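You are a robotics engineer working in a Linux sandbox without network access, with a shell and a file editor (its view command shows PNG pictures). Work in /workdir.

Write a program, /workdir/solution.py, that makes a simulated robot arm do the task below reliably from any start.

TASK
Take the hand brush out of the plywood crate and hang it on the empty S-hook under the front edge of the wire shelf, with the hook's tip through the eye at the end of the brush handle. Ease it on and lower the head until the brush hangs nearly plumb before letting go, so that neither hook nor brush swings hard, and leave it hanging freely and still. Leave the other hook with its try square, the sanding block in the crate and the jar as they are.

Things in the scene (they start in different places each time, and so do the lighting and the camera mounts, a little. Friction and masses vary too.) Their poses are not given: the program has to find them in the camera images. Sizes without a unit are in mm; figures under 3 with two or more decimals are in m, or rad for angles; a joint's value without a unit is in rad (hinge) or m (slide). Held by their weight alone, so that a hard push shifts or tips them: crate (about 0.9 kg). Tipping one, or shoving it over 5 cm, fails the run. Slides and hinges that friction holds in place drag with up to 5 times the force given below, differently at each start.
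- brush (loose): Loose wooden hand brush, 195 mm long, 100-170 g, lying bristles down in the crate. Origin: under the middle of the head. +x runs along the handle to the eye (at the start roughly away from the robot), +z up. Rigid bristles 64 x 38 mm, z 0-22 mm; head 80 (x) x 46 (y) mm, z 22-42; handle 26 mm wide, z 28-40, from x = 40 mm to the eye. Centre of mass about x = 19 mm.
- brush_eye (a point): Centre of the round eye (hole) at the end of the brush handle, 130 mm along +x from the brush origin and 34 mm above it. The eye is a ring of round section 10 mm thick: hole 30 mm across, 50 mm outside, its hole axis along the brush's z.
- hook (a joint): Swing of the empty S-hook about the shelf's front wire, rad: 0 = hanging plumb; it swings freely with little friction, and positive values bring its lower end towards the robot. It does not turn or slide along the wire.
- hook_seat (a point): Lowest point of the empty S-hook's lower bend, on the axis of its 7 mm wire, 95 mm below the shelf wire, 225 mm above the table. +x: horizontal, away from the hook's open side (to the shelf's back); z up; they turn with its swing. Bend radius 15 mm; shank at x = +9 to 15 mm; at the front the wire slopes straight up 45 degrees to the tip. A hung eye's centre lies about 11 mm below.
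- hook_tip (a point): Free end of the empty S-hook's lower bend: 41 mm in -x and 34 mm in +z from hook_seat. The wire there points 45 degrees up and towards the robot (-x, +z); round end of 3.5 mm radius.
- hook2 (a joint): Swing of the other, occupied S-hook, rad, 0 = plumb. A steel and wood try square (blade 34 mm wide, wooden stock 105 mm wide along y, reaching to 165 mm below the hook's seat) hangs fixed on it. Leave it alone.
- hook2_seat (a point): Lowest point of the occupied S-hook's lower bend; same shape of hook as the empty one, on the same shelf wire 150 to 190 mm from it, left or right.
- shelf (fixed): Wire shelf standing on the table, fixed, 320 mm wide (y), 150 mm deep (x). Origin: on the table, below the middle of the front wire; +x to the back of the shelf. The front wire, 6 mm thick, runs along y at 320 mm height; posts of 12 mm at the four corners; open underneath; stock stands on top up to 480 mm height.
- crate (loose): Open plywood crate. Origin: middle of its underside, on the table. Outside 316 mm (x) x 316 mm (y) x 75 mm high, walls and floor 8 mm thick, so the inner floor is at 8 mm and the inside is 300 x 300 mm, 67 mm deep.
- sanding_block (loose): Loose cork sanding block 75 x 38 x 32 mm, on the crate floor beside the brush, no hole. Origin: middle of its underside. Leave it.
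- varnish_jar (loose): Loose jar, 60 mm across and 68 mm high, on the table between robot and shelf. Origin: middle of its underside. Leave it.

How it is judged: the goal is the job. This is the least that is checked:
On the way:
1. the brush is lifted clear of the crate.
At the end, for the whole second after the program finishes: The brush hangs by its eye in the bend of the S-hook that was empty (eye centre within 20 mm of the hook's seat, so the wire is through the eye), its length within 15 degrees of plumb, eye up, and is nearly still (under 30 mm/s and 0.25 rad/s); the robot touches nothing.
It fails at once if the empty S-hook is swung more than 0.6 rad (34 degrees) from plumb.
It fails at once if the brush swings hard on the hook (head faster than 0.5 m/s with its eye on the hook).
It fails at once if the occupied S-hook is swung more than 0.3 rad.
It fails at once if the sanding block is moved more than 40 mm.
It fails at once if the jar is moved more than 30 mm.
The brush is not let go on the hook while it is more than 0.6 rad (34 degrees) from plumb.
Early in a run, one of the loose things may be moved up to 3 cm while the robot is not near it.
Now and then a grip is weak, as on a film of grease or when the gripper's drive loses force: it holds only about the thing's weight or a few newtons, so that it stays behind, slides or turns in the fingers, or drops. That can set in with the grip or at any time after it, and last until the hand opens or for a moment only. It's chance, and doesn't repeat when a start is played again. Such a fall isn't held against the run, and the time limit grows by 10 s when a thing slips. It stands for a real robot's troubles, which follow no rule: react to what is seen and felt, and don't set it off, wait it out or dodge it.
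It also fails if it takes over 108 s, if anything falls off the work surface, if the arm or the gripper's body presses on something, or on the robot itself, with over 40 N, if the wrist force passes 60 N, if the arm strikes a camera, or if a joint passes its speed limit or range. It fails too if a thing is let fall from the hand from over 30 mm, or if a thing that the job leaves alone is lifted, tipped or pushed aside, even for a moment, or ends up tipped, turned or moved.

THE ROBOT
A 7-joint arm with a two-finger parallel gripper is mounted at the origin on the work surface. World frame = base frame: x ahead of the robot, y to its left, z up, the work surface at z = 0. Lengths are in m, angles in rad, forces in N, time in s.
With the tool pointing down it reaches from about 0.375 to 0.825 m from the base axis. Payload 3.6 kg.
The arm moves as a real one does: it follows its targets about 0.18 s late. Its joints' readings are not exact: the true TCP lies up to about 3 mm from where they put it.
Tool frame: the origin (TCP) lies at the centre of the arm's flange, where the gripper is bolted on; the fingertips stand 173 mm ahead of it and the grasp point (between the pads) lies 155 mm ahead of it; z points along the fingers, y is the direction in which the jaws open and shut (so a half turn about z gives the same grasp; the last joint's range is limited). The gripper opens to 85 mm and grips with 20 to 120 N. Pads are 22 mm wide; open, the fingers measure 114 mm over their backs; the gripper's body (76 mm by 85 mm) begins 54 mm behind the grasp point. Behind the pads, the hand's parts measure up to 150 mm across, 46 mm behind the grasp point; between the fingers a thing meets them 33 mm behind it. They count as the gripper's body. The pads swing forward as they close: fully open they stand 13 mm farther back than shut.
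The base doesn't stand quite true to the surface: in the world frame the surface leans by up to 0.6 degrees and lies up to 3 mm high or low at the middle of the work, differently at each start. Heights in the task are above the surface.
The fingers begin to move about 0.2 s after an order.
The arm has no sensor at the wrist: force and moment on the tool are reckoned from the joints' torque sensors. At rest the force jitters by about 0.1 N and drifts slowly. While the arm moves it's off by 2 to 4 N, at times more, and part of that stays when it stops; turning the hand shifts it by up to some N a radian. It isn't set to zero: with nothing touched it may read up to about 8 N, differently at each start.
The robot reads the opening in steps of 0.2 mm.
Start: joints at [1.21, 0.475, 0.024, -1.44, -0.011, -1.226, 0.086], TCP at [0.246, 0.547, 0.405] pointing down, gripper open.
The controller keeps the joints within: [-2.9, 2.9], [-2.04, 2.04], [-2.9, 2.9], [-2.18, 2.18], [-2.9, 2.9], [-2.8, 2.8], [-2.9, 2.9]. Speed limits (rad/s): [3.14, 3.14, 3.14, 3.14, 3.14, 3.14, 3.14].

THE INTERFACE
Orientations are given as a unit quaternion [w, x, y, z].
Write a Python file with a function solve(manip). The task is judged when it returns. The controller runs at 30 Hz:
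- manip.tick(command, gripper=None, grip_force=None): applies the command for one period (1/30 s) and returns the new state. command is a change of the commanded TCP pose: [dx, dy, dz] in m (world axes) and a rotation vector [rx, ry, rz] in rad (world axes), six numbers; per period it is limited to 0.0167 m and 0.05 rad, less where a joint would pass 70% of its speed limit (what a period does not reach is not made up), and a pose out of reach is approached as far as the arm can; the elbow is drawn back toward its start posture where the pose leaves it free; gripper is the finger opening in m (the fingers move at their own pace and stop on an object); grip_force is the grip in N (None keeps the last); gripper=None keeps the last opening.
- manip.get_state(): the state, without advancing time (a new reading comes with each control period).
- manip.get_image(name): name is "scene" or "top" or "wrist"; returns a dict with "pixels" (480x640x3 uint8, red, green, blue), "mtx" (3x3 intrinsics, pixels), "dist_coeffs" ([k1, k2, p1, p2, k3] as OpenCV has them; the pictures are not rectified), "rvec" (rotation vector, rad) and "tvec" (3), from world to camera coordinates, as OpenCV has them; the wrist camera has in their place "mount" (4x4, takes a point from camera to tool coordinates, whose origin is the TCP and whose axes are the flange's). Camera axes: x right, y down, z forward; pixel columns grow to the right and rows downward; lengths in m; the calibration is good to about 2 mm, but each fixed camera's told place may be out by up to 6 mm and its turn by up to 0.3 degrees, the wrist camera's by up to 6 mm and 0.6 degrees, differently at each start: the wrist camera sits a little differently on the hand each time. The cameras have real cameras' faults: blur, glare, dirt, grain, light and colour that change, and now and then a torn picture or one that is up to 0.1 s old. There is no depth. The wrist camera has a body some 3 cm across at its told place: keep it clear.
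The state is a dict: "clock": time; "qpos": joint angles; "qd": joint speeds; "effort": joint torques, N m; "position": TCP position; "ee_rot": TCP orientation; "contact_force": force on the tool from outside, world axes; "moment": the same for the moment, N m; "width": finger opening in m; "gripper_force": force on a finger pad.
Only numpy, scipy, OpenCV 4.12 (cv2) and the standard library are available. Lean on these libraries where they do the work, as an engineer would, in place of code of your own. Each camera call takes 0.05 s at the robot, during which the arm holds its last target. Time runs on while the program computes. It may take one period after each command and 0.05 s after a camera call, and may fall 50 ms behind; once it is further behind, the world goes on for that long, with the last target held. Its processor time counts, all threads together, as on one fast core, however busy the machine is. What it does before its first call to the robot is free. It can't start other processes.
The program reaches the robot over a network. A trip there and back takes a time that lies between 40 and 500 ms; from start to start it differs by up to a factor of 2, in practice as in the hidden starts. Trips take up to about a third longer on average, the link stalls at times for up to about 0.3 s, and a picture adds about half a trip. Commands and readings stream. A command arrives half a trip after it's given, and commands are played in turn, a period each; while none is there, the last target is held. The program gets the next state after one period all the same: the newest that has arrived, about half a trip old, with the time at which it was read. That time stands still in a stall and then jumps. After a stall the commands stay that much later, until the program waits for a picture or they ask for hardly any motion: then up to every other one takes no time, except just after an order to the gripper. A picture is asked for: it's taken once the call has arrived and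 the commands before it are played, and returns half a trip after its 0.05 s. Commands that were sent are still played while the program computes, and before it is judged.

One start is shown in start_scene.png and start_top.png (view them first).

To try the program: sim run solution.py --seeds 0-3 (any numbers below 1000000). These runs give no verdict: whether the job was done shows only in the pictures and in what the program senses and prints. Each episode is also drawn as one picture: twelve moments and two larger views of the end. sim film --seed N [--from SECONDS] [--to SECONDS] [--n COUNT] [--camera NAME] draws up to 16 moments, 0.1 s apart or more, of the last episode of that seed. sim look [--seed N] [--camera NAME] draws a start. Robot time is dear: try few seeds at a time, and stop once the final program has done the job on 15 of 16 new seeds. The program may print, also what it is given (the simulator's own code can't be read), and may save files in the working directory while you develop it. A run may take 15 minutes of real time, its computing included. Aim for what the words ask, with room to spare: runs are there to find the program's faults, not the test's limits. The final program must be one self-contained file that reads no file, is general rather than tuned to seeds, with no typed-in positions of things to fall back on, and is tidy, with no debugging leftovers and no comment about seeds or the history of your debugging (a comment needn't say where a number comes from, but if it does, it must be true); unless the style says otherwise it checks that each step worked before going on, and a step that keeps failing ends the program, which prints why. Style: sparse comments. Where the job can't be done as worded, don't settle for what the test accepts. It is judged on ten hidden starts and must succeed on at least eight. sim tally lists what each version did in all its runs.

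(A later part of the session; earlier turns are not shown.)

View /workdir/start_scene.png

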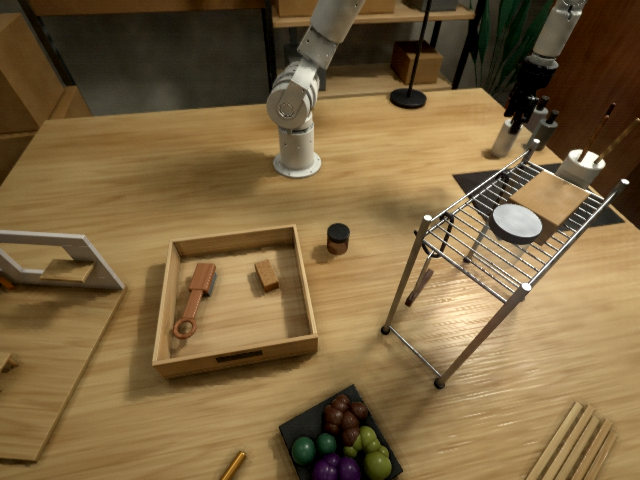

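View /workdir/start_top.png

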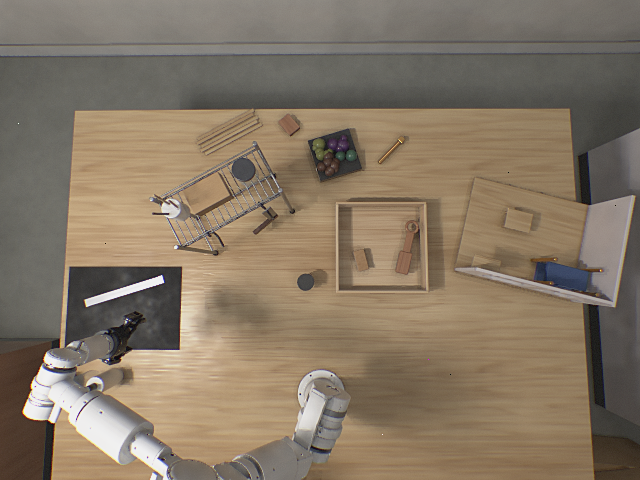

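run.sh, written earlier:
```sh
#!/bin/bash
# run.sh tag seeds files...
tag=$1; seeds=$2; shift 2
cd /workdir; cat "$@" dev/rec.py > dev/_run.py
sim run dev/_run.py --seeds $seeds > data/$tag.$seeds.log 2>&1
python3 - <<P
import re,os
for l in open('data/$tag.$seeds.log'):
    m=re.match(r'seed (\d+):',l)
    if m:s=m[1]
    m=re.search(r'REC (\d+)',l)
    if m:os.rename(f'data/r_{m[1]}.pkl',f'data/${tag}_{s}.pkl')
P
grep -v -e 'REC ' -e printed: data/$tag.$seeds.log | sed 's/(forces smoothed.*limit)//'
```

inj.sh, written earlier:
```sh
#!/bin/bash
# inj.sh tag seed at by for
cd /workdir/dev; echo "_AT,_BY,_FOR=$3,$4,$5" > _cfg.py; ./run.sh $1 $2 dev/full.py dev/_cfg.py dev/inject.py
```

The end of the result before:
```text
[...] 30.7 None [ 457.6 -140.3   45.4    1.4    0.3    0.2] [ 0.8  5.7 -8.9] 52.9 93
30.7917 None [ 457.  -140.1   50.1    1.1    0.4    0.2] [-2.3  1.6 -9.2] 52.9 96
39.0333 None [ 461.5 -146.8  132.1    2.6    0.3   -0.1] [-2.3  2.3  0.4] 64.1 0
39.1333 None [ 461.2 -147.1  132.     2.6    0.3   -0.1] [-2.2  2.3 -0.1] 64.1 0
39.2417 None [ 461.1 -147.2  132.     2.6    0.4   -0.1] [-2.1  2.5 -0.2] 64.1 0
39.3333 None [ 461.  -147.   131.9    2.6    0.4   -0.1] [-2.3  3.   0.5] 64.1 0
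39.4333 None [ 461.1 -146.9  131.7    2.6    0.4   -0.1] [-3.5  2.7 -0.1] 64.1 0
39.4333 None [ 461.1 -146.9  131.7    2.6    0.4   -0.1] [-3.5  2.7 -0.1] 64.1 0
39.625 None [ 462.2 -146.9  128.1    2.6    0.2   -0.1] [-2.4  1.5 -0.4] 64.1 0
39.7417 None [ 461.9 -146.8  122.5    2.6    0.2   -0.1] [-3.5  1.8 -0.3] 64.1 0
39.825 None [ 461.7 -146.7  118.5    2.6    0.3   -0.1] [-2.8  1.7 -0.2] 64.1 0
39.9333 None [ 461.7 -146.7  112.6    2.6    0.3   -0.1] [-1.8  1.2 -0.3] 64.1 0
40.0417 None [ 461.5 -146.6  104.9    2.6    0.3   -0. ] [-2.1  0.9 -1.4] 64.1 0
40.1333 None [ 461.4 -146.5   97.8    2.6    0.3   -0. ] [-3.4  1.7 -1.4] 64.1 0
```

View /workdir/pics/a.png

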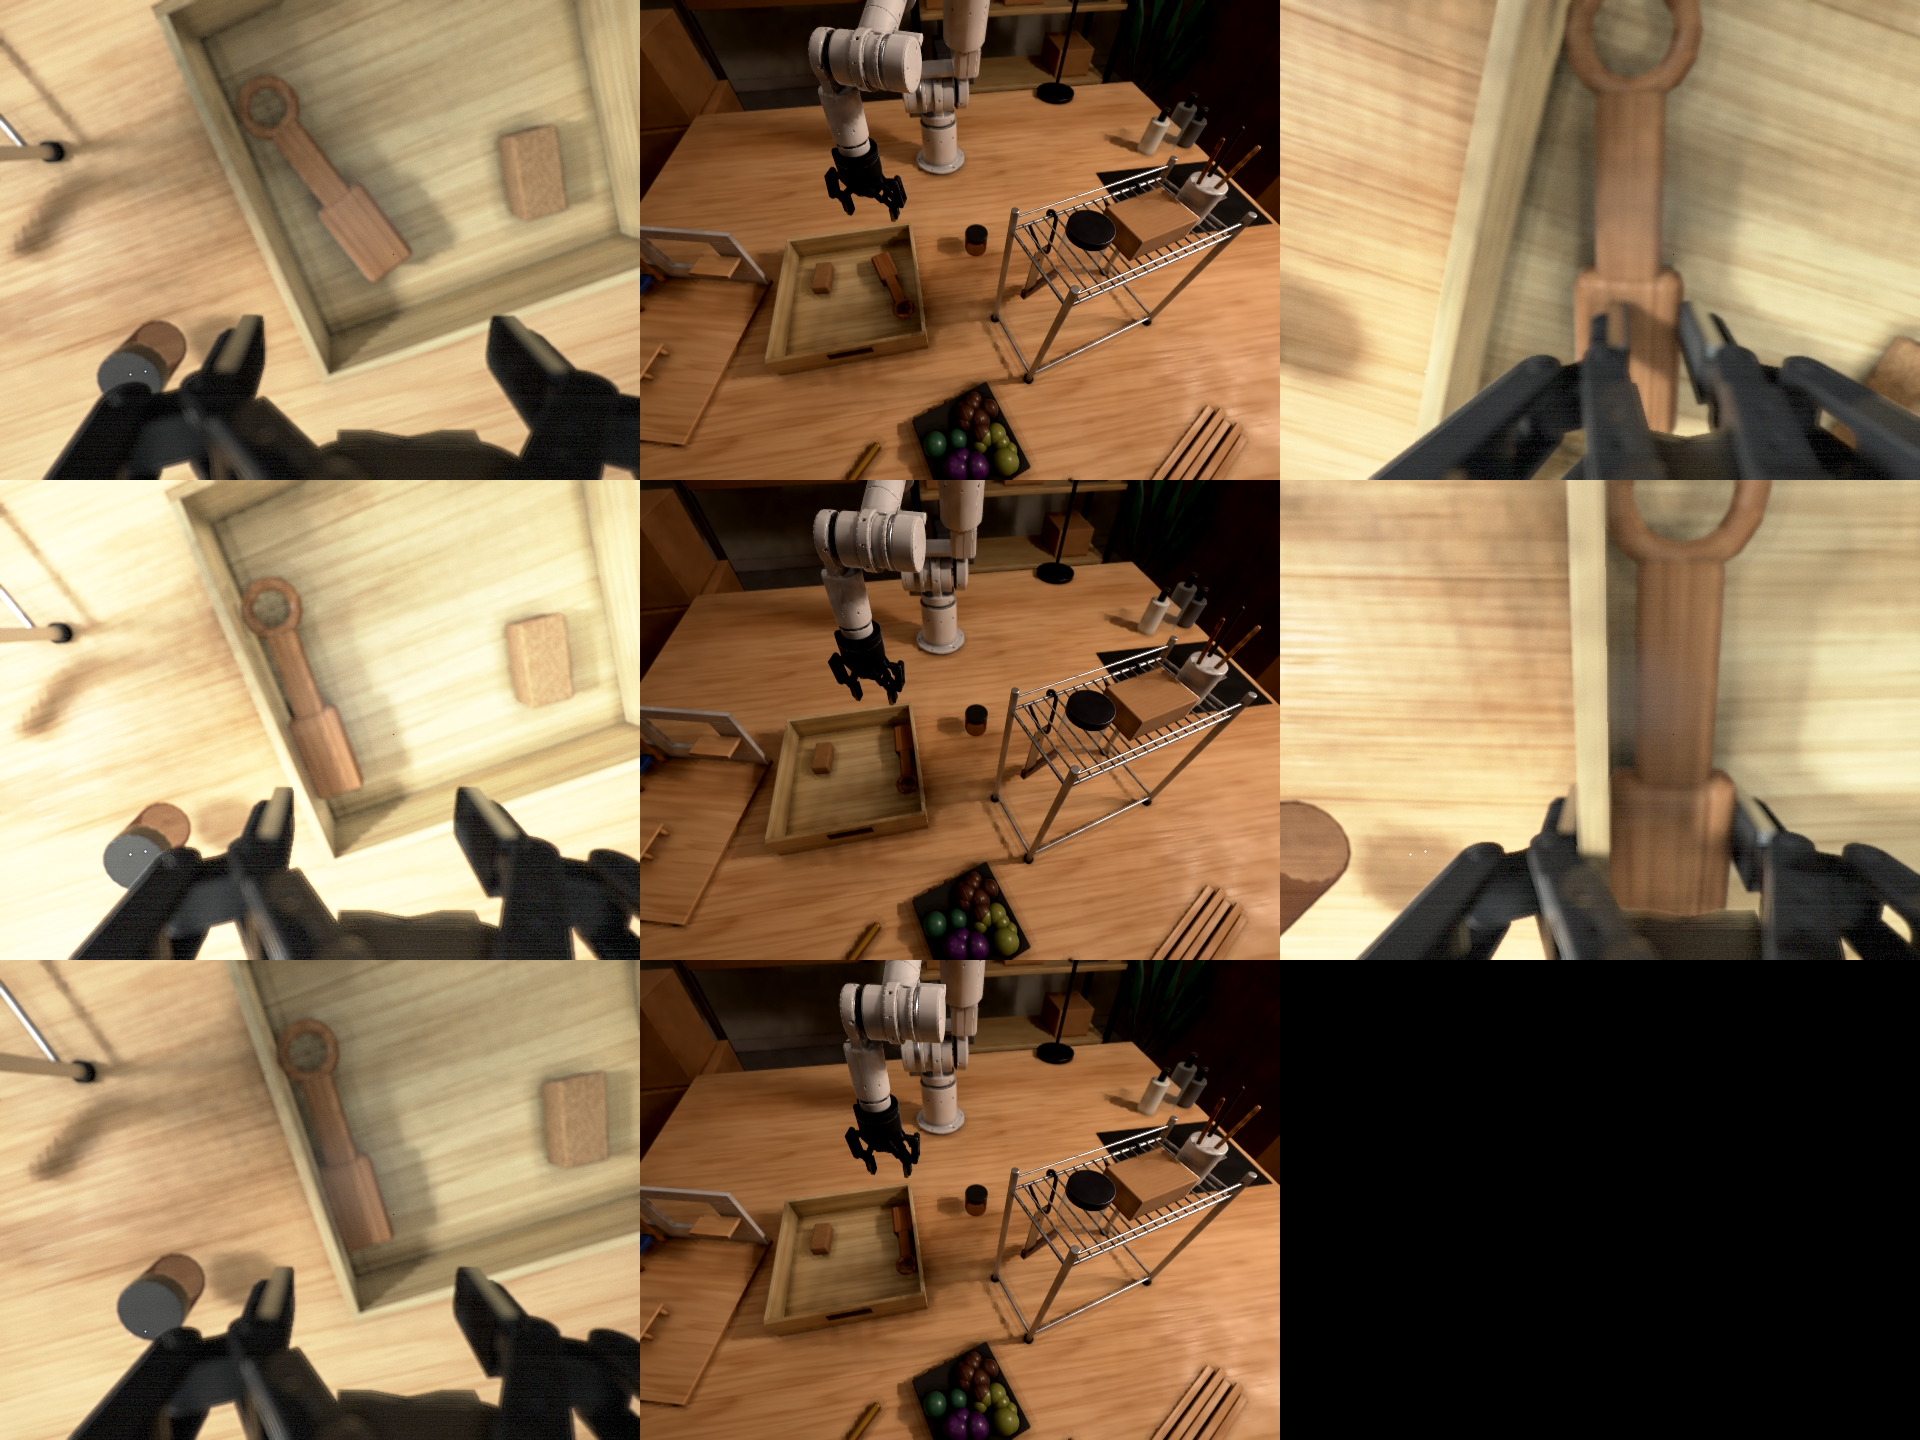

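```bash
cd /workdir/dev; python3 - <<'E'
from ed import ed
ed('p1_vision.py','''SEAT_HEIGHT = .225
''','''RIM = Shape([wire(apply(yawed(k * np.pi / 2), np.linspace((h, -.14, .0745), (h, .14, .0745), 24)), .0002)
             for k in range(4) for h in (.150, .158)])

SEAT_HEIGHT = .225
''')
ed('p2_arm.py','''def hand_balls(opening, held=None):
    """The hand, and the brush in it, as balls (x, y, z, radius) in the tool frame."""''','''def hand_balls(opening, held=None):
    """The hand, the gap between its pads and the brush in it, as balls (x, y, z, radius) in the tool frame."""''',
'''    balls += [(x, y, z, .015)''','''    balls += [(0, y, .16, .005) for y in np.linspace(-h, h, 7)]
    balls += [(x, y, z, .015)''',
'def move(self, *goals, speed=.3, turn=.9, ease=.6):','def move(self, *goals, speed=.3, turn=.9, ease=.6, check=lambda: None):',
'''        for target in path[1:]:
            self.step(target)
''','''        for target in path[1:]:
            self.step(target)
            check()
''',
'''    def let_go(self''','''    def firm(self):
        return self.state["gripper_force"] > GRIP_FORCE / 2

    def let_go(self''',
'CAMERA = (','GRIP_FORCE = 80\nCAMERA = (')
ed('p3_job.py','''    grasps = []
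''','''    holds += [(shift(EYE[0], y, .037), .015, .2) for y in (-.0202, .0202)]  # one finger in the eye
    grasps = []
''',
'''        if tool[2, 2] < -.7 and (width != .038 or held[2, 2] > .9):''','''        if tool[2, 2] < -.7 and (width != .038 or held[2, 2] > .9) and (width != .015 or abs(held[2, 2]) > .99):''',
'lean = 6 * DEG','lean = 3 * DEG',
'''            world.crate = crate
''','''            world.crate = crate
        crate, quality = fit_pose(RIM, [view], world.crate, (.005, .005, .002, .005, .005, .015))
        log("rim", inv(world.crate) @ crate, quality)
        if quality > .35 and norm(crate[:2, 3] - view.tool[:2, 3]) < .25:
            world.crate = shift(*crate[:2, 3]) @ yawed(heading(crate))
''',
'''        for pitch, roll, extra in ((0, 0, 0), (0, 180, 1), (0, 27, 2), (0, -27, 2), (-12, 0, 3), (-12, 180, 4),
                                   (-24, 0, 6), (-24, 180, 7)):
            lying = lie(pitch, roll, .003)''','''        for roll, extra in ((0, 0), (180, .5), (27, 2), (-27, 2)):
            lying = lie(0, roll, .003)''',
'''        arm.move(*world.carrying(arm.target, self.held, path[0]), speed=.25)
''','''        width = arm.state["width"]

        def check_grip():
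            if not arm.firm() or abs(arm.state["width"] - width) > .001:
                raise Retry("the grip gave way")

        arm.move(*world.carrying(arm.target, self.held, path[0]), speed=.25, check=check_grip)
''',
'''                brush = fit
''','')
s=open('p3_job.py').read()
a=s.index('    def take(self');b=s.index('    def carry(self')
s=s[:a]+'''    def take(self, brush, held, width, approach):
        """Closes on the brush and lifts it a little; if it does not come along, lets go and backs away."""
        arm, opening = self.arm, width + SPARE_OPENING
        arm.grip(opening)
        self.travel(approach, blend(approach, brush @ inv(held), .5))
        brush, quality = fit_pose(BRUSH, [arm.look_at_rest()], brush, (.003, .003, .003, .005, .005, .015), MIDDLE)
        log("near", brush, quality)
        in_sight = held[0, 0] > 0 and width > .02
        if quality < .35 and in_sight:
            raise Retry("the brush is not where it was seen")
        tool = brush @ inv(held)
        self.held = self.held_square = held
        tight = self.world.room(arm.state["qpos"], [tool], hand_balls(opening))[0].min() < .005 or width < .02
        arm.move(tool, speed=.015 if tight else .06)
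        arm.wait(.2)
        arm.grip(0, GRIP_FORCE)
        arm.wait(1.3)
        if arm.firm() and abs(arm.state["width"] - width + .0015) < .0035:
            arm.move(shift(z=.013) @ tool, speed=.06, ease=.4)
            arm.wait(.4)
            change = self.track(arm.look("wrist")) if in_sight else 0
            if arm.firm() and arm.state["width"] > .007 and change is not None and change < .007:
                arm.holding = True
                return
            if arm.state["width"] > width - .005:
                arm.move(shift(z=.004) @ tool, speed=.04, ease=.4)
        arm.grip(opening, GRIP_FORCE)
        arm.wait(.6)
        arm.move(approach, speed=.15)
        raise Retry("the grip on the brush did not hold")

    def put_down(self):
        """Lays the brush down. If it hangs too steeply for that, its eye lands first and it swings flat."""
        arm, world = self.arm, self.world
        for angle, tolerance in [(a, 1.2) for a in (0, 25, 50, 75)] + [(a, np.inf) for a in (0, 40, -40, 80, -80)]:
            flat = slipped((0, 0, 0, 0, angle * DEG, 0)) @ self.held
            tool = world.resting_place(flat, arm.state["width"], tolerance)
            if tool is not None:
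                break
        else:
            raise Failure("there is no way to lay the brush down as it sits in the hand")
        floor, eye = world.floor(tool @ GRASP_POINT), tool @ flat @ pose(EYE)
        self.travel(grounded(tool @ self.held, .1) @ inv(self.held) if arm.firm() else shift(z=.23) @ tool)
        self.track(arm.look_at_rest())
        pads, path = apply(inv(self.held), (0, 0, .162)), []
        log("lay", angle, eye, tool @ self.held)
        for s in np.linspace(0, 1, 8):
            brush = blend(tool @ self.held, eye, s)
            brush[:3, 3] = eye[:3, 3]
            brush = grounded(brush @ pose(-EYE), floor + .003)
            path.append(pose(apply(brush, pads) - apply(tool @ self.held, pads)) @ tool)
        above = shift(z=max(arm.target[2, 3] - path[0][2, 3], .02)) @ path[0]
        arm.move(above, shift(z=.012) @ path[0], speed=.12)
        arm.grip(0, 20 if norm(delta(path[0], path[-1])) > .02 else GRIP_FORCE)
        arm.move(*path, speed=.05)
        arm.wait(.2)
        self.near, self.fallen = apply(brush, MIDDLE), brush[2, 2] < 0
        arm.let_go(.3)
        arm.move(path[-1] @ shift(z=-.03), shift(z=.1) @ path[-1] @ shift(z=-.03), speed=.2)

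    def move_to_clear_place(self, brush):
        world, reachable = self.world, []
        for margin, (held, width) in product((.006, .002), plain_grasps(brush)):
            tool, hand = brush @ inv(held), hand_balls(width + SPARE_OPENING)
            alike = sum(other[1] == width for other in reachable)
            if alike < 2 and world.can_reach(tool @ shift(z=-.11), tool, hand, margin):
                reachable.append((held, width, tool @ shift(z=-.11)))
        for tolerance, (held, width, approach) in product((1.2, np.inf), reachable):
            if world.resting_place(held, width, tolerance) is not None:
                self.say("moving the brush to where it can be gripped for hanging")
                self.take(brush, held, width, approach)
                return self.put_down()
        self.fallen = True
        raise Retry("the brush lies where the hand cannot get at it")

    def pick(self):
        world = self.world
        for _ in range(3):
            brush = self.locate()
            held = world.grasp_for_hanging(bristles_up=brush[2, 2] < 0)
            tool, width = brush @ inv(held), .038 if inverted(held) else .046
            approach, hand = shift(z=.1) @ tool, hand_balls(width + SPARE_OPENING)
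            log("direct", world.clearance(moved(tool, hand)) * 1e3)
            if abs(brush[2, 1]) < .5 and world.can_reach(approach, tool, hand, .001):
                way = world.carrying(tool, held, world.hanging_path(held)[0][0])
                clearance, spare = world.room(joints_at(way[0]), way[1:-1], hand_balls(width, held))
                if clearance.min() > .003 and spare.min() > -.02:
                    return self.take(brush, held, width, approach)
            self.move_to_clear_place(brush)
        raise Retry("the brush still cannot be gripped for hanging")

'''+s[b:]
open('p3_job.py','w').write(s)
ed('p3_job.py','''        if arm.holding:
            self.put_down()''','''        if arm.holding:
            self.track(arm.look_at_rest())
            self.put_down()''',
'''            if other[1] > fit[1] + .08:''','''            if other[1] > max(fit[1] + .08, .42) and colour_match(view, other[0]) > .2:''')
E
cat p1_vision.py p2_arm.py p3_job.py log.py > full.py
cat > t9.py <<'E'
from v import *
L=[]
for n,i in [(f'a_{k}',5) for k in range(8)]+[('b_8',5),('b_10',5),('b_11',5),('b_11',8)]:
    d=rec(n);V=views(d);m=calibrate_mount(V[2])[0];V=views(d,m);v=V[i]
    w=World();w.shelf=find_shelf(V[:2])[0];C=find_crate(V[:1])[0];w.jar,js=find_jar(V[:2],around(.65*w.shelf[:2,3],.17))
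    H=spot_hooks(V[3],w.shelf);H.sort(key=lambda h:square_evidence([V[3],V[1]],h));w.hook,w.other_hook=H
    c,q=fit_pose(RIM,[v],C,(.005,.005,.002,.005,.005,.015));w.crate=shift(*c[:2,3])@yawed(heading(c))
    g,_=spot_brush([v],UPRIGHT,around(C[:2,3],.15));b,_=fit_pose(BRUSH,[v],g,(.004,.004,.003,.01,.01,.05),MIDDLE)
    w.block,bs=find_block([v],w.crate,b);w.update()
    held=w.grasp_for_hanging(False);log(n,inv(C)@c,q,bs,w.clearance(moved(b@inv(held),hand_balls(.064)))*1e3,[wd for h,wd in plain_grasps(b) if w.can_reach(b@inv(h)@shift(z=-.11),b@inv(h),hand_balls(wd+.018),.006)][:3])
    a=draw(v,RIM,c)
    for u in v.project(apply(w.block,rectangle(.0375,.019,7)*(1,1,0)+(0,0,.038))):cv2.circle(a,tuple(u.astype(int)),2,(0,255,0),-1)
    L.append(a[:400])
tile(L,3,'a.png')
E
python3 t9.py
```

View /workdir/pics/a.png

```text
a_0 [4.8 7.3 0.2 0.6 -0.1 0.0] 0.53 0.54 17.32 [0.046, 0.046, 0.046]
a_1 [-5.2 1.7 3.2 0.2 0.2 0.1] 0.69 0.54 9.43 [0.046, 0.046, 0.046]
a_2 [-0.9 -0.7 -0.5 -1.1 -0.0 -0.0] 0.44 0.56 9.14 [0.046, 0.046, 0.046]
a_3 [-9.4 1.1 2.0 -2.3 -0.1 0.1] 0.56 0.42 0.42 [0.046, 0.046, 0.046]
a_4 [-2.4 8.2 4.0 -0.9 0.1 -0.1] 0.64 0.54 9.90 [0.046, 0.046, 0.046]
a_5 [-1.8 5.1 0.5 -1.1 0.1 0.0] 0.63 0.50 8.39 [0.046, 0.046, 0.046]
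a_6 [-2.6 4.3 2.1 -1.0 0.1 -0.1] 0.56 0.36 4.21 [0.046, 0.046, 0.046]
a_7 [3.1 5.3 0.4 -0.8 -0.1 0.1] 0.56 0.48 11.35 [0.046, 0.046, 0.046]
b_8 [1.1 4.1 0.7 0.1 -0.0 0.0] 0.65 0.50 0.71 [0.046, 0.046, 0.046]
b_10 [-0.0 -0.7 1.8 -0.1 0.0 0.1] 0.63 0.45 19.94 [0.046, 0.046, 0.046]
b_11 [-5.9 7.7 -1.3 -0.8 0.1 -0.1] 0.70 0.56 -2.42 [0.046, 0.046, 0.046]
b_11 [3.7 7.3 -0.1 -0.9 0.0 0.0] 0.60 0.52 -18.76 []
```

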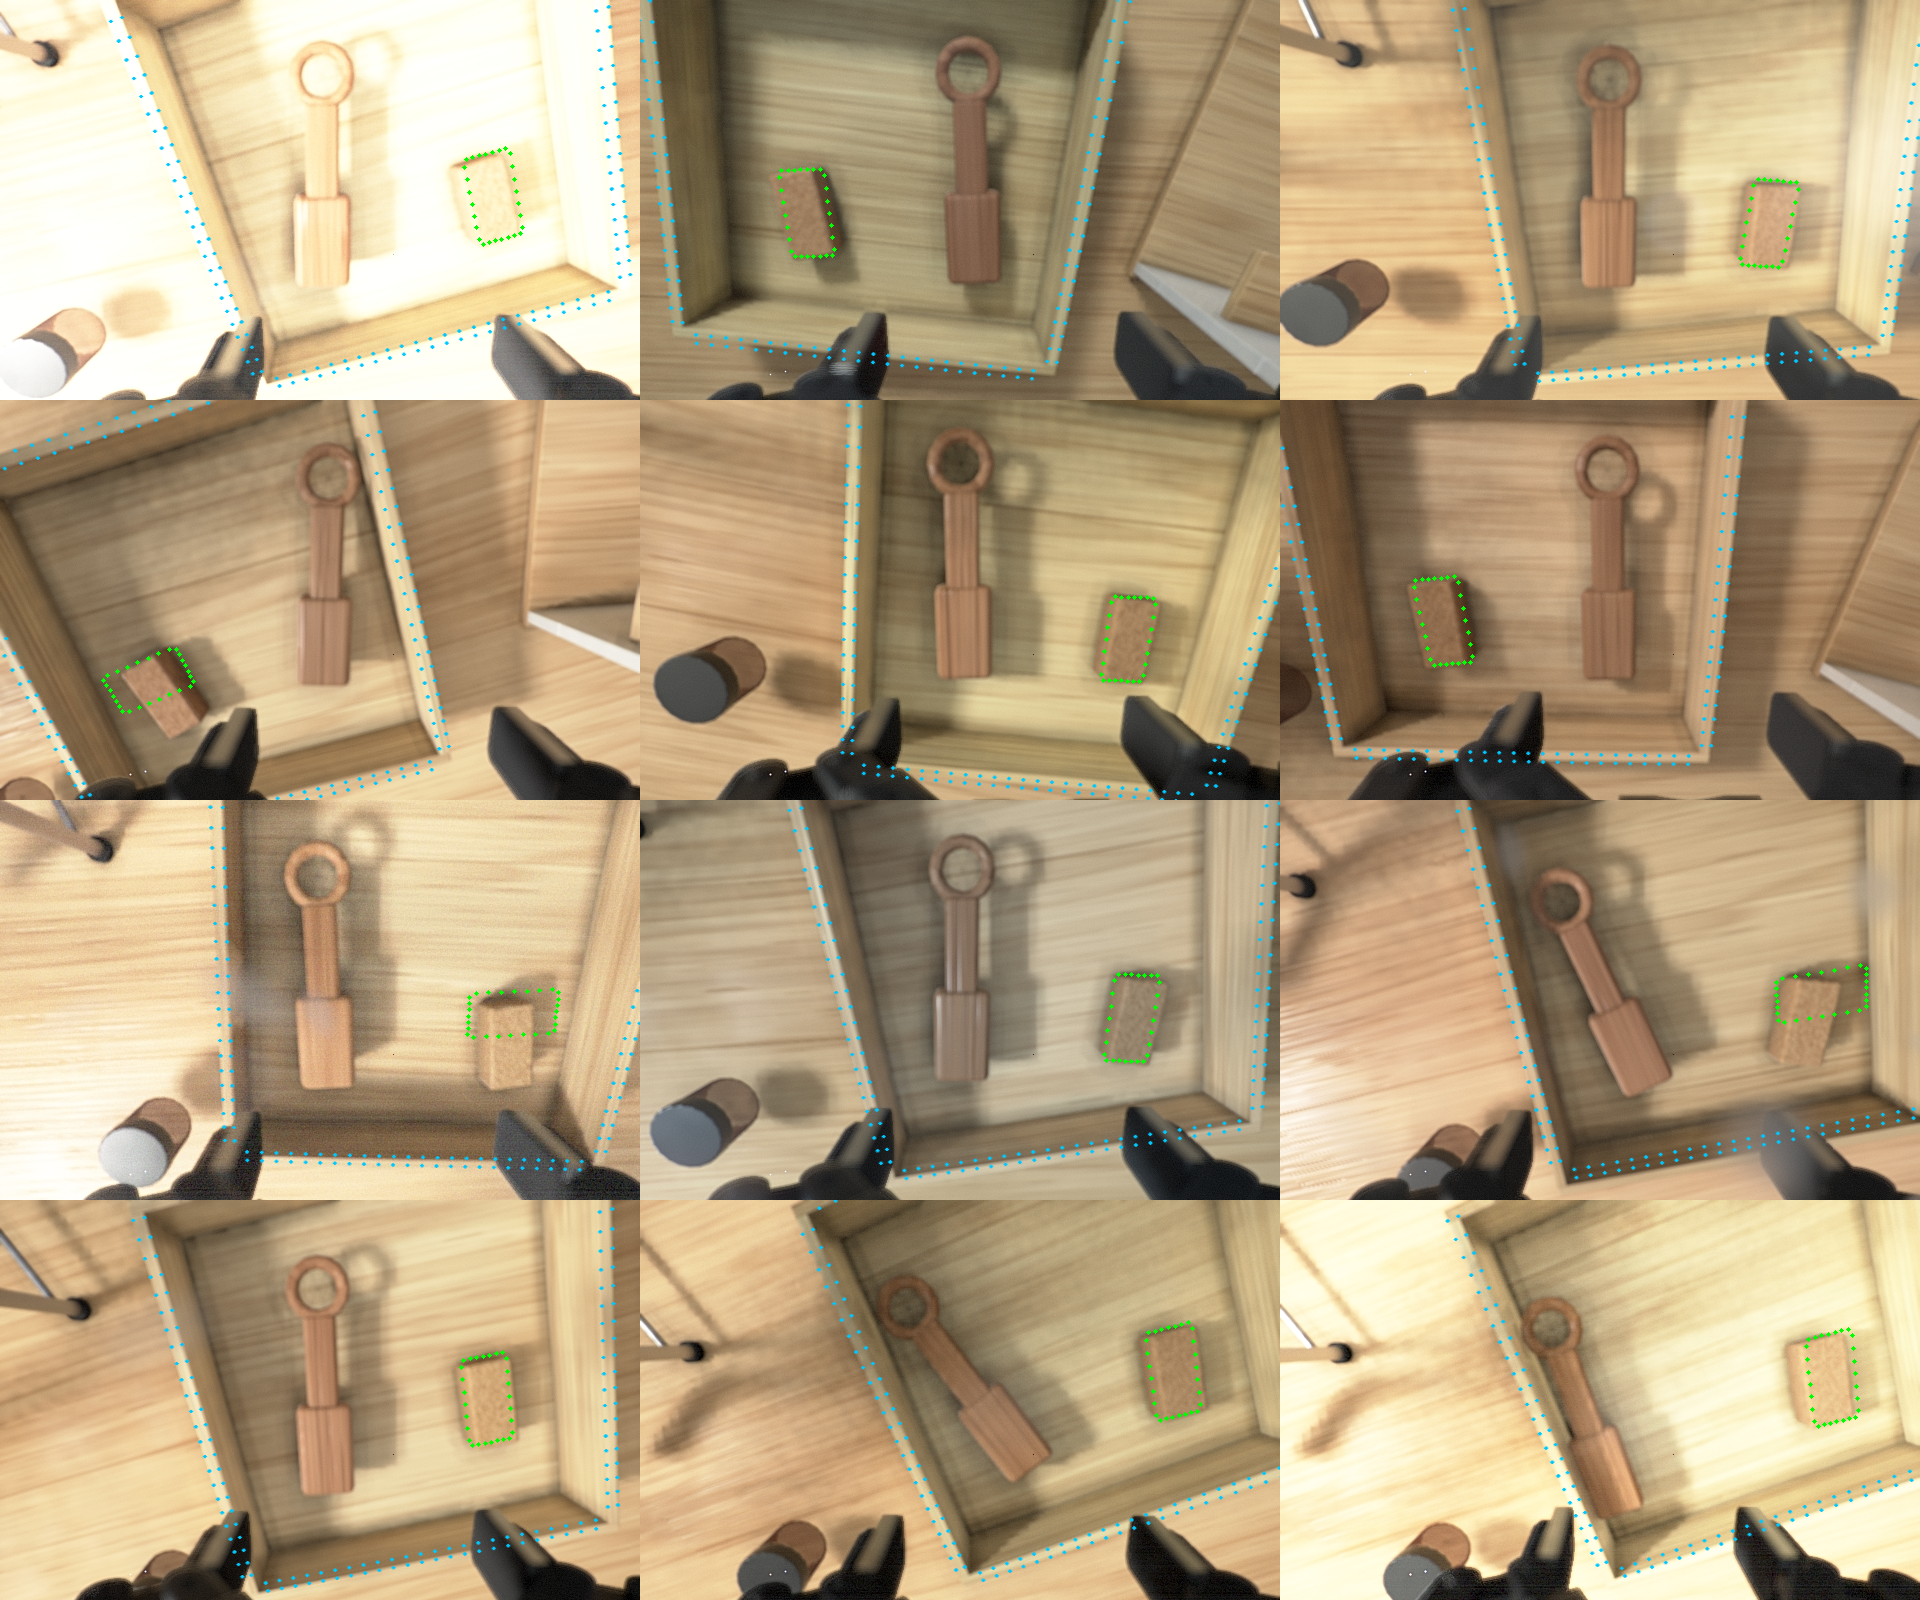

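```bash
cd /workdir/dev; python3 - <<'E'
from ed import ed
s=open('p1_vision.py').read()
a=s.index('def find_block');b=s.index('def grounded')
s=s[:a]+'''def find_block(view, crate, brush):
    walls = [apply(crate, rectangle(h, h, 30)) for h in (.15, .17, .19)]
    avoid, outline = np.vstack([apply(brush, BRUSH_BALLS[:, :3]), *walls]), rectangle(.039, .021, 7)
    guesses = [find_outline([view], outline, .03, yaws, around(crate[:2, 3], .125), .8, avoid)[0]
               for yaws in np.arange(0, 180, 5).reshape(4, -1) * DEG]
    return max((fit_pose(BLOCK, [view], T @ shift(z=.008), (.007, .007, .001, .001, .001, .1), last_row=350)
                for T in guesses), key=lambda fit: fit[1])


'''+s[b:]
open('p1_vision.py','w').write(s)
ed('p1_vision.py','RIM = Shape','BLOCK = Shape([box((-.0375, -.019, 0), (.0375, .019, .032), .002)])\nRIM = Shape',
'''    allowed = True if avoid is None else KDTree(avoid[:, :2]).query(grid[..., :2])[0] > .014
''','''    allowed = avoid is None or np.isinf(KDTree(avoid[:, :2]).query(grid[..., :2], distance_upper_bound=.014)[0])
''')
ed('p3_job.py','find_block([view]','find_block(view','block_score > .38','block_score > .45 and over_crate',
'''        if quality > .35 and norm(crate[:2, 3] - view.tool[:2, 3]) < .25:''','''        over_crate = norm(crate[:2, 3] - view.tool[:2, 3]) < .2
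        if quality > .35 and over_crate:''',
'(.005, .005, .002, .005, .005, .015))','(.005, .005, .002, .005, .005, .015), last_row=380)')
ed('t9.py','find_block([v]','find_block(v','(.005,.005,.002,.005,.005,.015))','(.005,.005,.002,.005,.005,.015),last_row=380)')
E
cat >> t9.py <<'E'
log(inv(w.crate)@b)
for h,wd in plain_grasps(b):
    if wd==.015: T=b@inv(h);log(T,w.clearance(moved(T,hand_balls(wd+.018)))*1e3,w.room(joints_at(T@shift(z=-.11)),[T],hand_balls(wd+.018)).min(1)*1e3)
tile([cv2.resize(draw(v,BRUSH,b,draw(v,RIM,c))[:400,130:450],None,fx=2.5,fy=2.5)],1,'b.png')
E
cat p1_vision.py p2_arm.py p3_job.py log.py > full.py; python3 t9.py
```

View /workdir/pics/a.png

```text
a_0 [3.6 7.2 0.4 0.9 -0.1 0.2] 0.46 0.47 17.21 [0.046, 0.046, 0.046]
a_1 [-0.7 1.6 3.0 0.3 0.4 0.0] 0.59 0.70 9.50 [0.046, 0.046, 0.046]
a_2 [-2.4 -0.5 -0.9 -0.7 0.0 0.1] 0.44 0.62 9.17 [0.046, 0.046, 0.046]
a_3 [-8.6 1.2 0.6 -2.0 -0.2 0.6] 0.52 0.76 0.46 [0.046, 0.046, 0.046]
a_4 [3.2 8.2 4.1 -0.9 0.2 -0.0] 0.55 0.82 9.89 [0.046, 0.046, 0.046]
a_5 [0.4 5.1 0.3 -1.1 -0.0 0.1] 0.57 0.65 8.36 [0.046, 0.046, 0.046]
a_6 [2.9 4.3 1.9 -0.9 0.2 0.0] 0.49 0.48 4.21 [0.046, 0.046, 0.046]
a_7 [-1.3 5.3 0.5 -0.6 -0.2 0.3] 0.47 0.58 11.28 [0.046, 0.046, 0.046]
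b_8 [-3.4 3.7 1.9 0.2 0.0 -0.0] 0.55 0.58 0.43 [0.046, 0.046, 0.046]
b_10 [-6.3 -0.8 1.7 0.1 -0.0 0.1] 0.51 0.57 19.86 [0.046, 0.046, 0.046]
b_11 [-3.2 6.7 1.8 -0.9 0.0 -0.2] 0.65 0.70 -2.43 [0.046, 0.046, 0.046]
b_11 [4.4 6.8 0.9 -0.8 0.0 -0.2] 0.54 0.70 -18.39 []
[-77.5 127.3 0.2 -1.0 0.1 -0.0]
[569.4 -160.0 198.1 1.2 0.1 180.0] 3.07 [3.1 485.4]
[568.5 -119.6 198.1 1.2 0.1 180.0] -6.68 [-6.7 457.0]
[569.4 -160.0 198.1 -178.8 -0.1 -180.0] 3.07 [3.1 -55.6]
[568.5 -119.6 198.1 -178.8 -0.1 -180.0] -6.68 [-6.7 -117.4]
```

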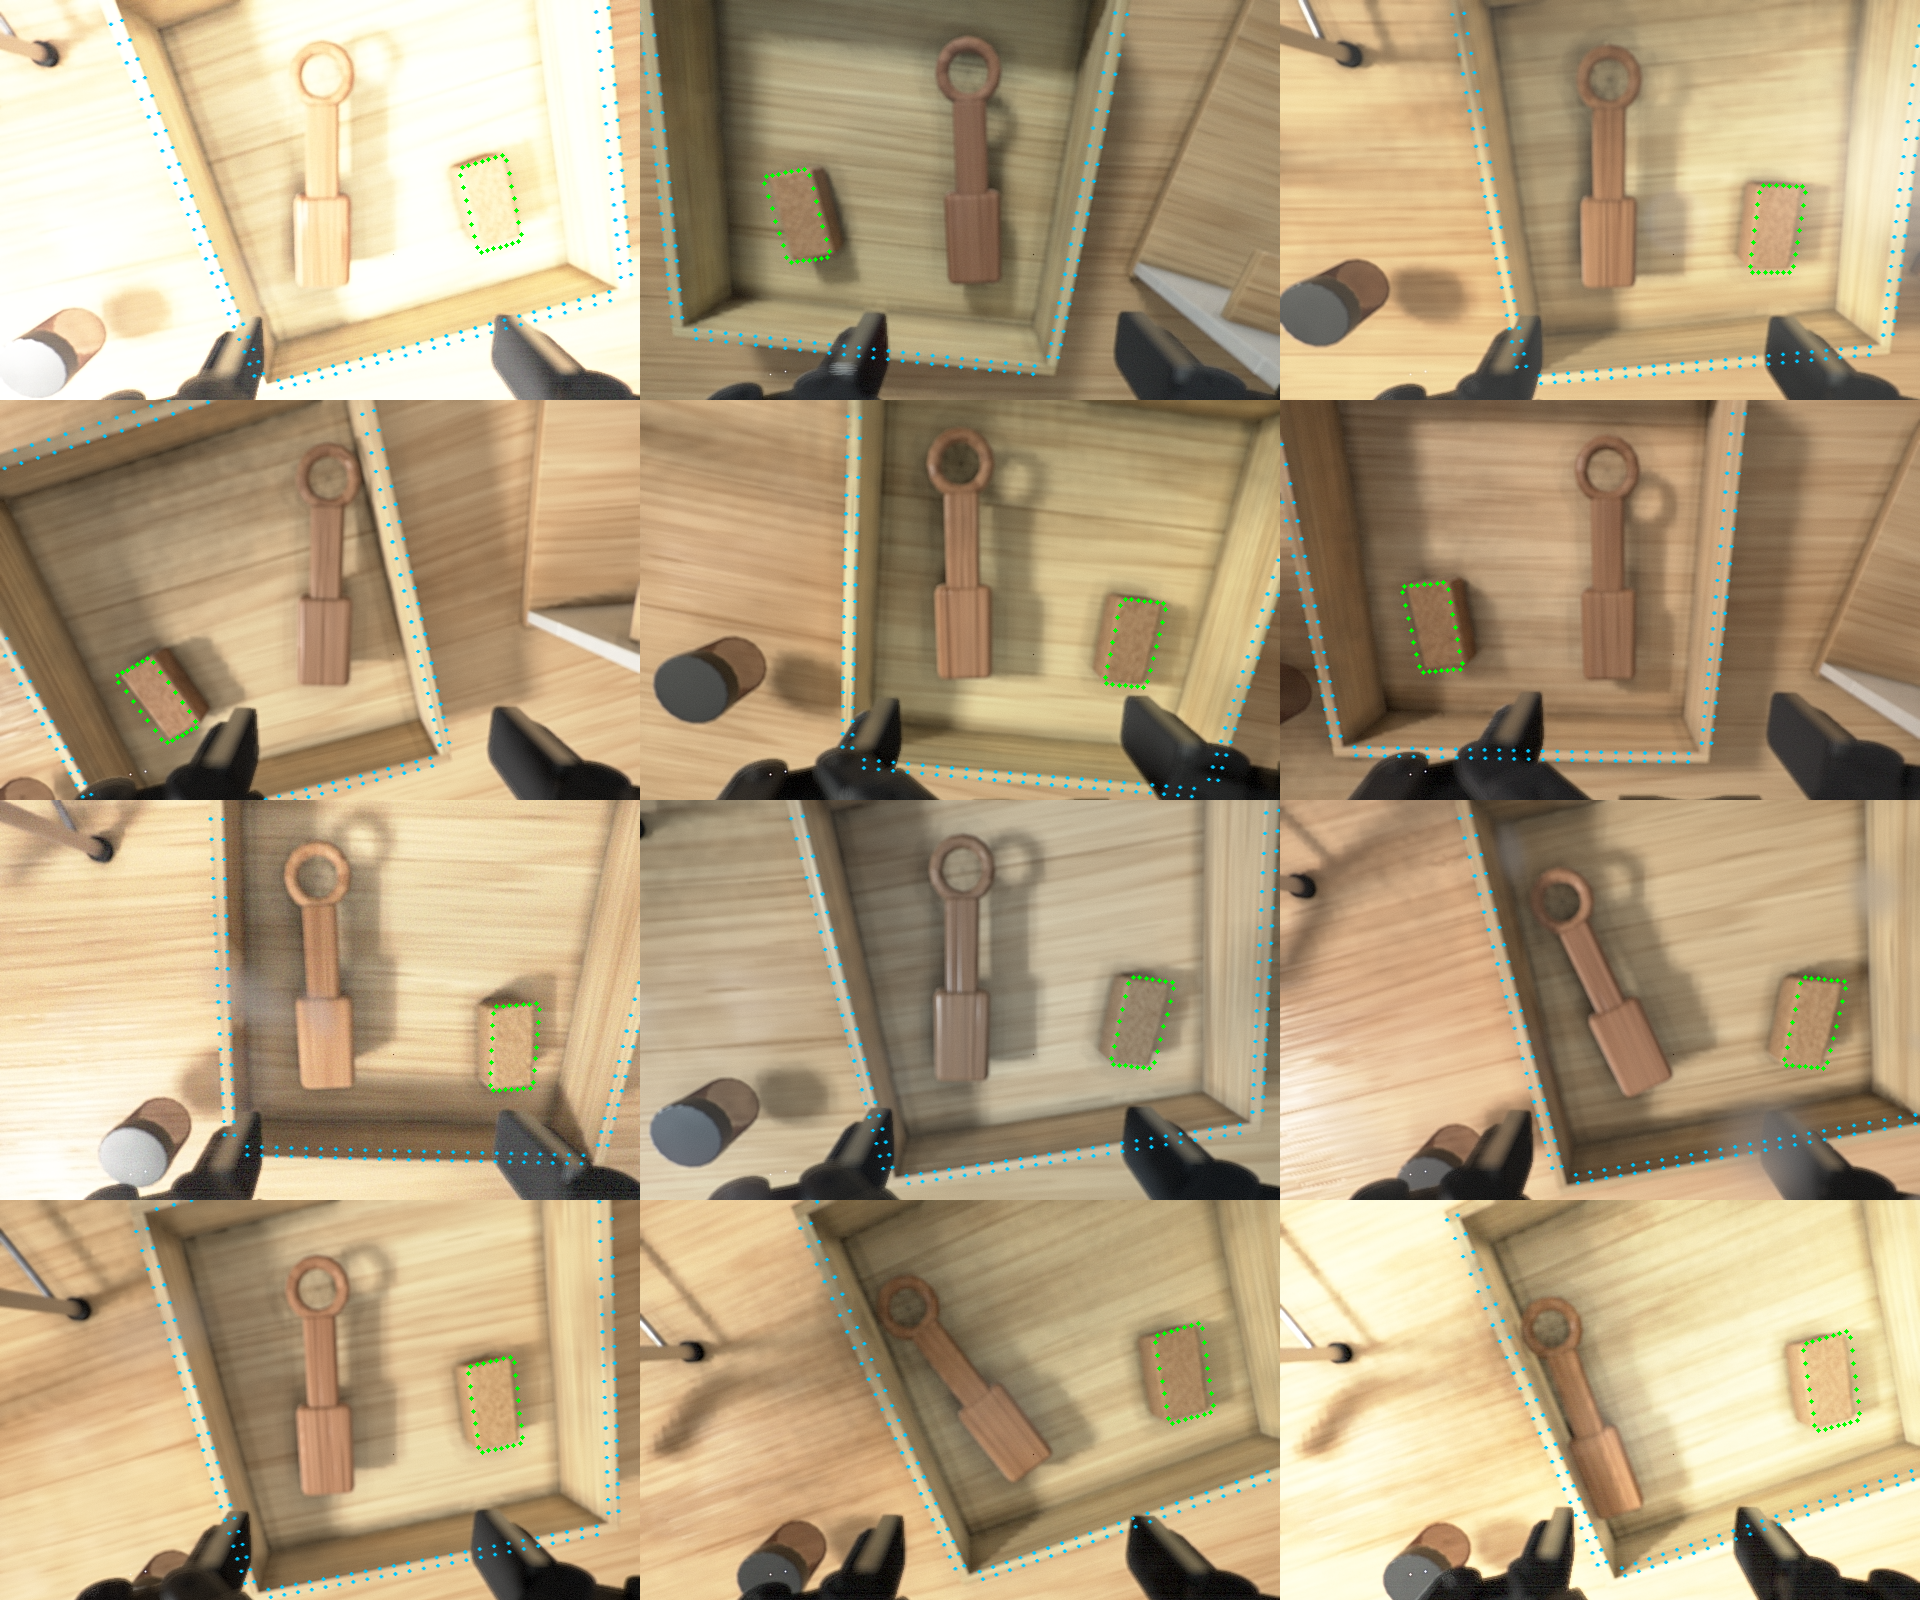

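```bash
cd /workdir/dev; python3 - <<'E'
from ed import ed
ed('p3_job.py','block_score > .45','block_score > .4','.min() < .005 or width','.min() < .008 or width')
E
cat p1_vision.py p2_arm.py p3_job.py log.py > full.py
F='grep -v -e ^....end -e ^....table -e ^....rim -e drawn -e ^1.run'
./run.sh c 11 dev/full.py | $F; ./inj.sh c 12 4.2 .008 .4 | $F; ./inj.sh c 13 7.2 .008 .4 | $F
```

```text
seed 11: ran (65.56 s, 1.19 s of it while the program computed)
  peaks : {'wrist_N': 18.01, 'joint_speed': 0.28}
    hook [6.8 96.1 221.4 10.0 1.1 -0.3] 0.84 0.86 0.12
    upright [456.2 -191.0 5.3 18.6 0.4 -0.1] 0.79 0.91
    things [-54.7 78.5 3.5 16.5 0.3 0.1] 0.59 [413.5 41.9 0.0 0.0 0.0 0.0] 0.86 [-61.6 -75.9 4.1 -4.8 -0.0 0.2] 0.71
    direct -0.20
     12.5 s: moving the brush to where it can be gripped for hanging
    near [456.2 -191.2 5.4 18.3 0.5 -0.1] 0.80
    track 20.38 [20.3 -0.5 39.5 0.0 0.5 -0.0] 0.76 44.50 81.46 -1.88
    track 22.70 [20.4 -0.2 39.8 -0.2 0.4 0.2] 0.79 44.50 81.48 -1.73
    lay 0 [585.8 -239.7 42.3 2.2 0.0 0.0] [455.8 -245.1 8.1 2.3 0.0 -0.2]
    upright [454.7 -244.3 4.2 2.9 0.2 -0.1] 0.81 0.91
    things [-56.2 25.2 5.3 0.6 0.1 0.2] 0.57 [413.5 41.9 0.0 0.0 0.0 0.0] 0.84 [-59.3 -76.4 7.5 -4.5 -0.1 0.3] 0.62
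    direct 24.91
    near [453.0 -242.7 4.5 2.6 0.0 -0.1] 0.72
    track 38.27 [-16.4 -0.8 41.2 0.9 44.8 0.7] 0.62 44.50 81.33 -1.40
    track 43.94 [-16.0 -0.1 41.6 0.1 45.3 -0.0] 0.66 44.50 81.50 -2.10
    track 49.45 [-15.9 -0.3 41.7 -0.1 45.5 -0.4] 0.66 44.50 81.54 -2.15
    seat 98 [1.5 0.1 8.6] 8.20
     64.0 s: the brush hangs still on the hook
seed 12: ran (66.83 s, 2.69 s of it while the program computed)
  peaks : {'wrist_N': 11.92, 'joint_speed': 0.42}
    hook [-3.4 -78.9 227.7 11.4 0.8 0.3] 0.79 0.07 1.07
    upright [470.7 -173.2 9.0 5.8 -0.1 -0.1] 0.80 0.92
    things [-39.0 67.8 8.2 5.9 -0.1 -0.3] 0.68 [430.3 79.5 0.0 0.0 0.0 0.0] 0.68 [-35.2 -72.9 7.5 -15.2 -0.1 -0.2] 0.83
    direct 8.74
    near [469.5 -174.0 9.4 5.3 -0.2 -0.1] 0.78
    track 22.00 [-30.9 -0.1 41.8 0.4 51.8 -0.0] 0.62 44.50 81.28 -1.40
    INJECT 23.0417
     23.8 s: the grip gave way
     24.5 s: the brush slipped out of the fingers
    fallen [499.3 -168.9 12.8 -0.9 -0.2 3.7] 0.70 0.89
    things [-13.0 71.2 8.8 -0.7 -0.0 3.5] 0.68 [430.3 79.5 0.0 0.0 0.0 0.0] 0.68 [-37.2 -71.5 4.5 165.4 -0.1 0.3] 0.75
    direct 14.60
    near [498.0 -171.3 9.8 -1.3 -0.4 3.6] 0.72
    track 40.99 [-31.7 0.1 41.4 2.6 51.2 3.0] 0.58 44.32 81.09 -1.26
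    track 46.39 [-34.9 0.5 41.2 2.9 51.3 3.6] 0.63 44.32 81.32 -2.00
    track 52.11 [-37.6 0.9 41.3 2.1 51.3 2.3] 0.52 44.32 81.36 -2.12
    seat 13 [1.4 -1.1 14.9] 9.28
     65.2 s: the brush hangs still on the hook
seed 13: ran (95.82 s, 4.11 s of it while the program computed)
  peaks : {'wrist_N': 12.84, 'joint_speed': 0.47}
    hook [0.2 -76.1 227.4 11.6 0.8 0.3] 0.79 0.08 1.35
    upright [456.3 -135.0 7.2 -8.3 0.5 0.1] 0.79 0.90
    things [-61.8 77.2 6.0 -8.8 0.4 -0.1] 0.66 [418.1 32.7 0.0 0.0 0.0 0.0] 0.82 [-42.0 -70.4 6.6 -172.4 0.1 0.2] 0.43
    direct 7.84
    near [455.8 -134.3 7.5 -8.4 0.4 0.0] 0.57
    track 21.12 [-15.8 -0.9 42.0 0.6 44.0 -0.9] 0.56 44.32 81.29 -1.46
    track 26.07 [-15.3 -0.6 42.5 0.9 44.5 -0.2] 0.74 44.32 81.45 -1.99
    INJECT 26.075
     27.4 s: the brush slipped out of the fingers
     31.4 s: the brush is not hanging on the hook
    fallen [512.2 186.7 43.1 63.1 0.6 -180.0] 0.55 0.83
    things [-10.4 403.4 43.1 63.1 0.6 -180.0] 0.67 [418.1 32.7 0.0 0.0 0.0 0.0] 0.80 [-125.0 -125.0 8.0 40.0 0.0 0.0] 0.00
    direct -55.45
     38.0 s: moving the brush to where it can be gripped for hanging
    near [513.1 187.3 43.6 63.0 0.5 -180.0] 0.54
    track 46.02 [15.4 0.5 1.5 -0.7 14.2 179.0] 0.56 35.24 79.74 -1.90
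    track 51.18 [15.4 -0.0 -1.7 0.1 13.5 -179.6] 0.67 35.24 79.78 -1.95
    lay 0 [595.6 -191.7 18.2 0.0 0.0 180.0] [465.6 -192.3 48.8 0.5 -0.8 178.7]
    fallen [467.4 -192.7 47.1 1.6 -0.8 -178.5] 0.59 0.87
    things [-52.1 19.4 47.1 1.3 -0.7 -178.5] 0.60 [418.1 32.7 0.0 0.0 0.0 0.0] 0.83 [-41.6 -69.5 7.8 7.0 0.1 0.1] 0.44
    direct 13.08
    near [463.6 -191.4 49.5 1.5 -0.4 -178.6] 0.54
    track 69.94 [-13.3 -0.1 -1.2 -0.6 -49.7 179.8] 0.52 34.89 79.59 -1.32
    track 74.79 [-13.1 -0.2 -1.6 -0.3 -50.4 179.7] 0.60 34.89 80.00 -1.99
    track 80.38 [-13.3 -0.1 -1.3 -0.4 -50.6 179.9] 0.65 34.89 80.08 -2.15
    seat 103 [1.3 -0.2 6.1] 8.79
     94.3 s: the brush hangs still on the hook
```

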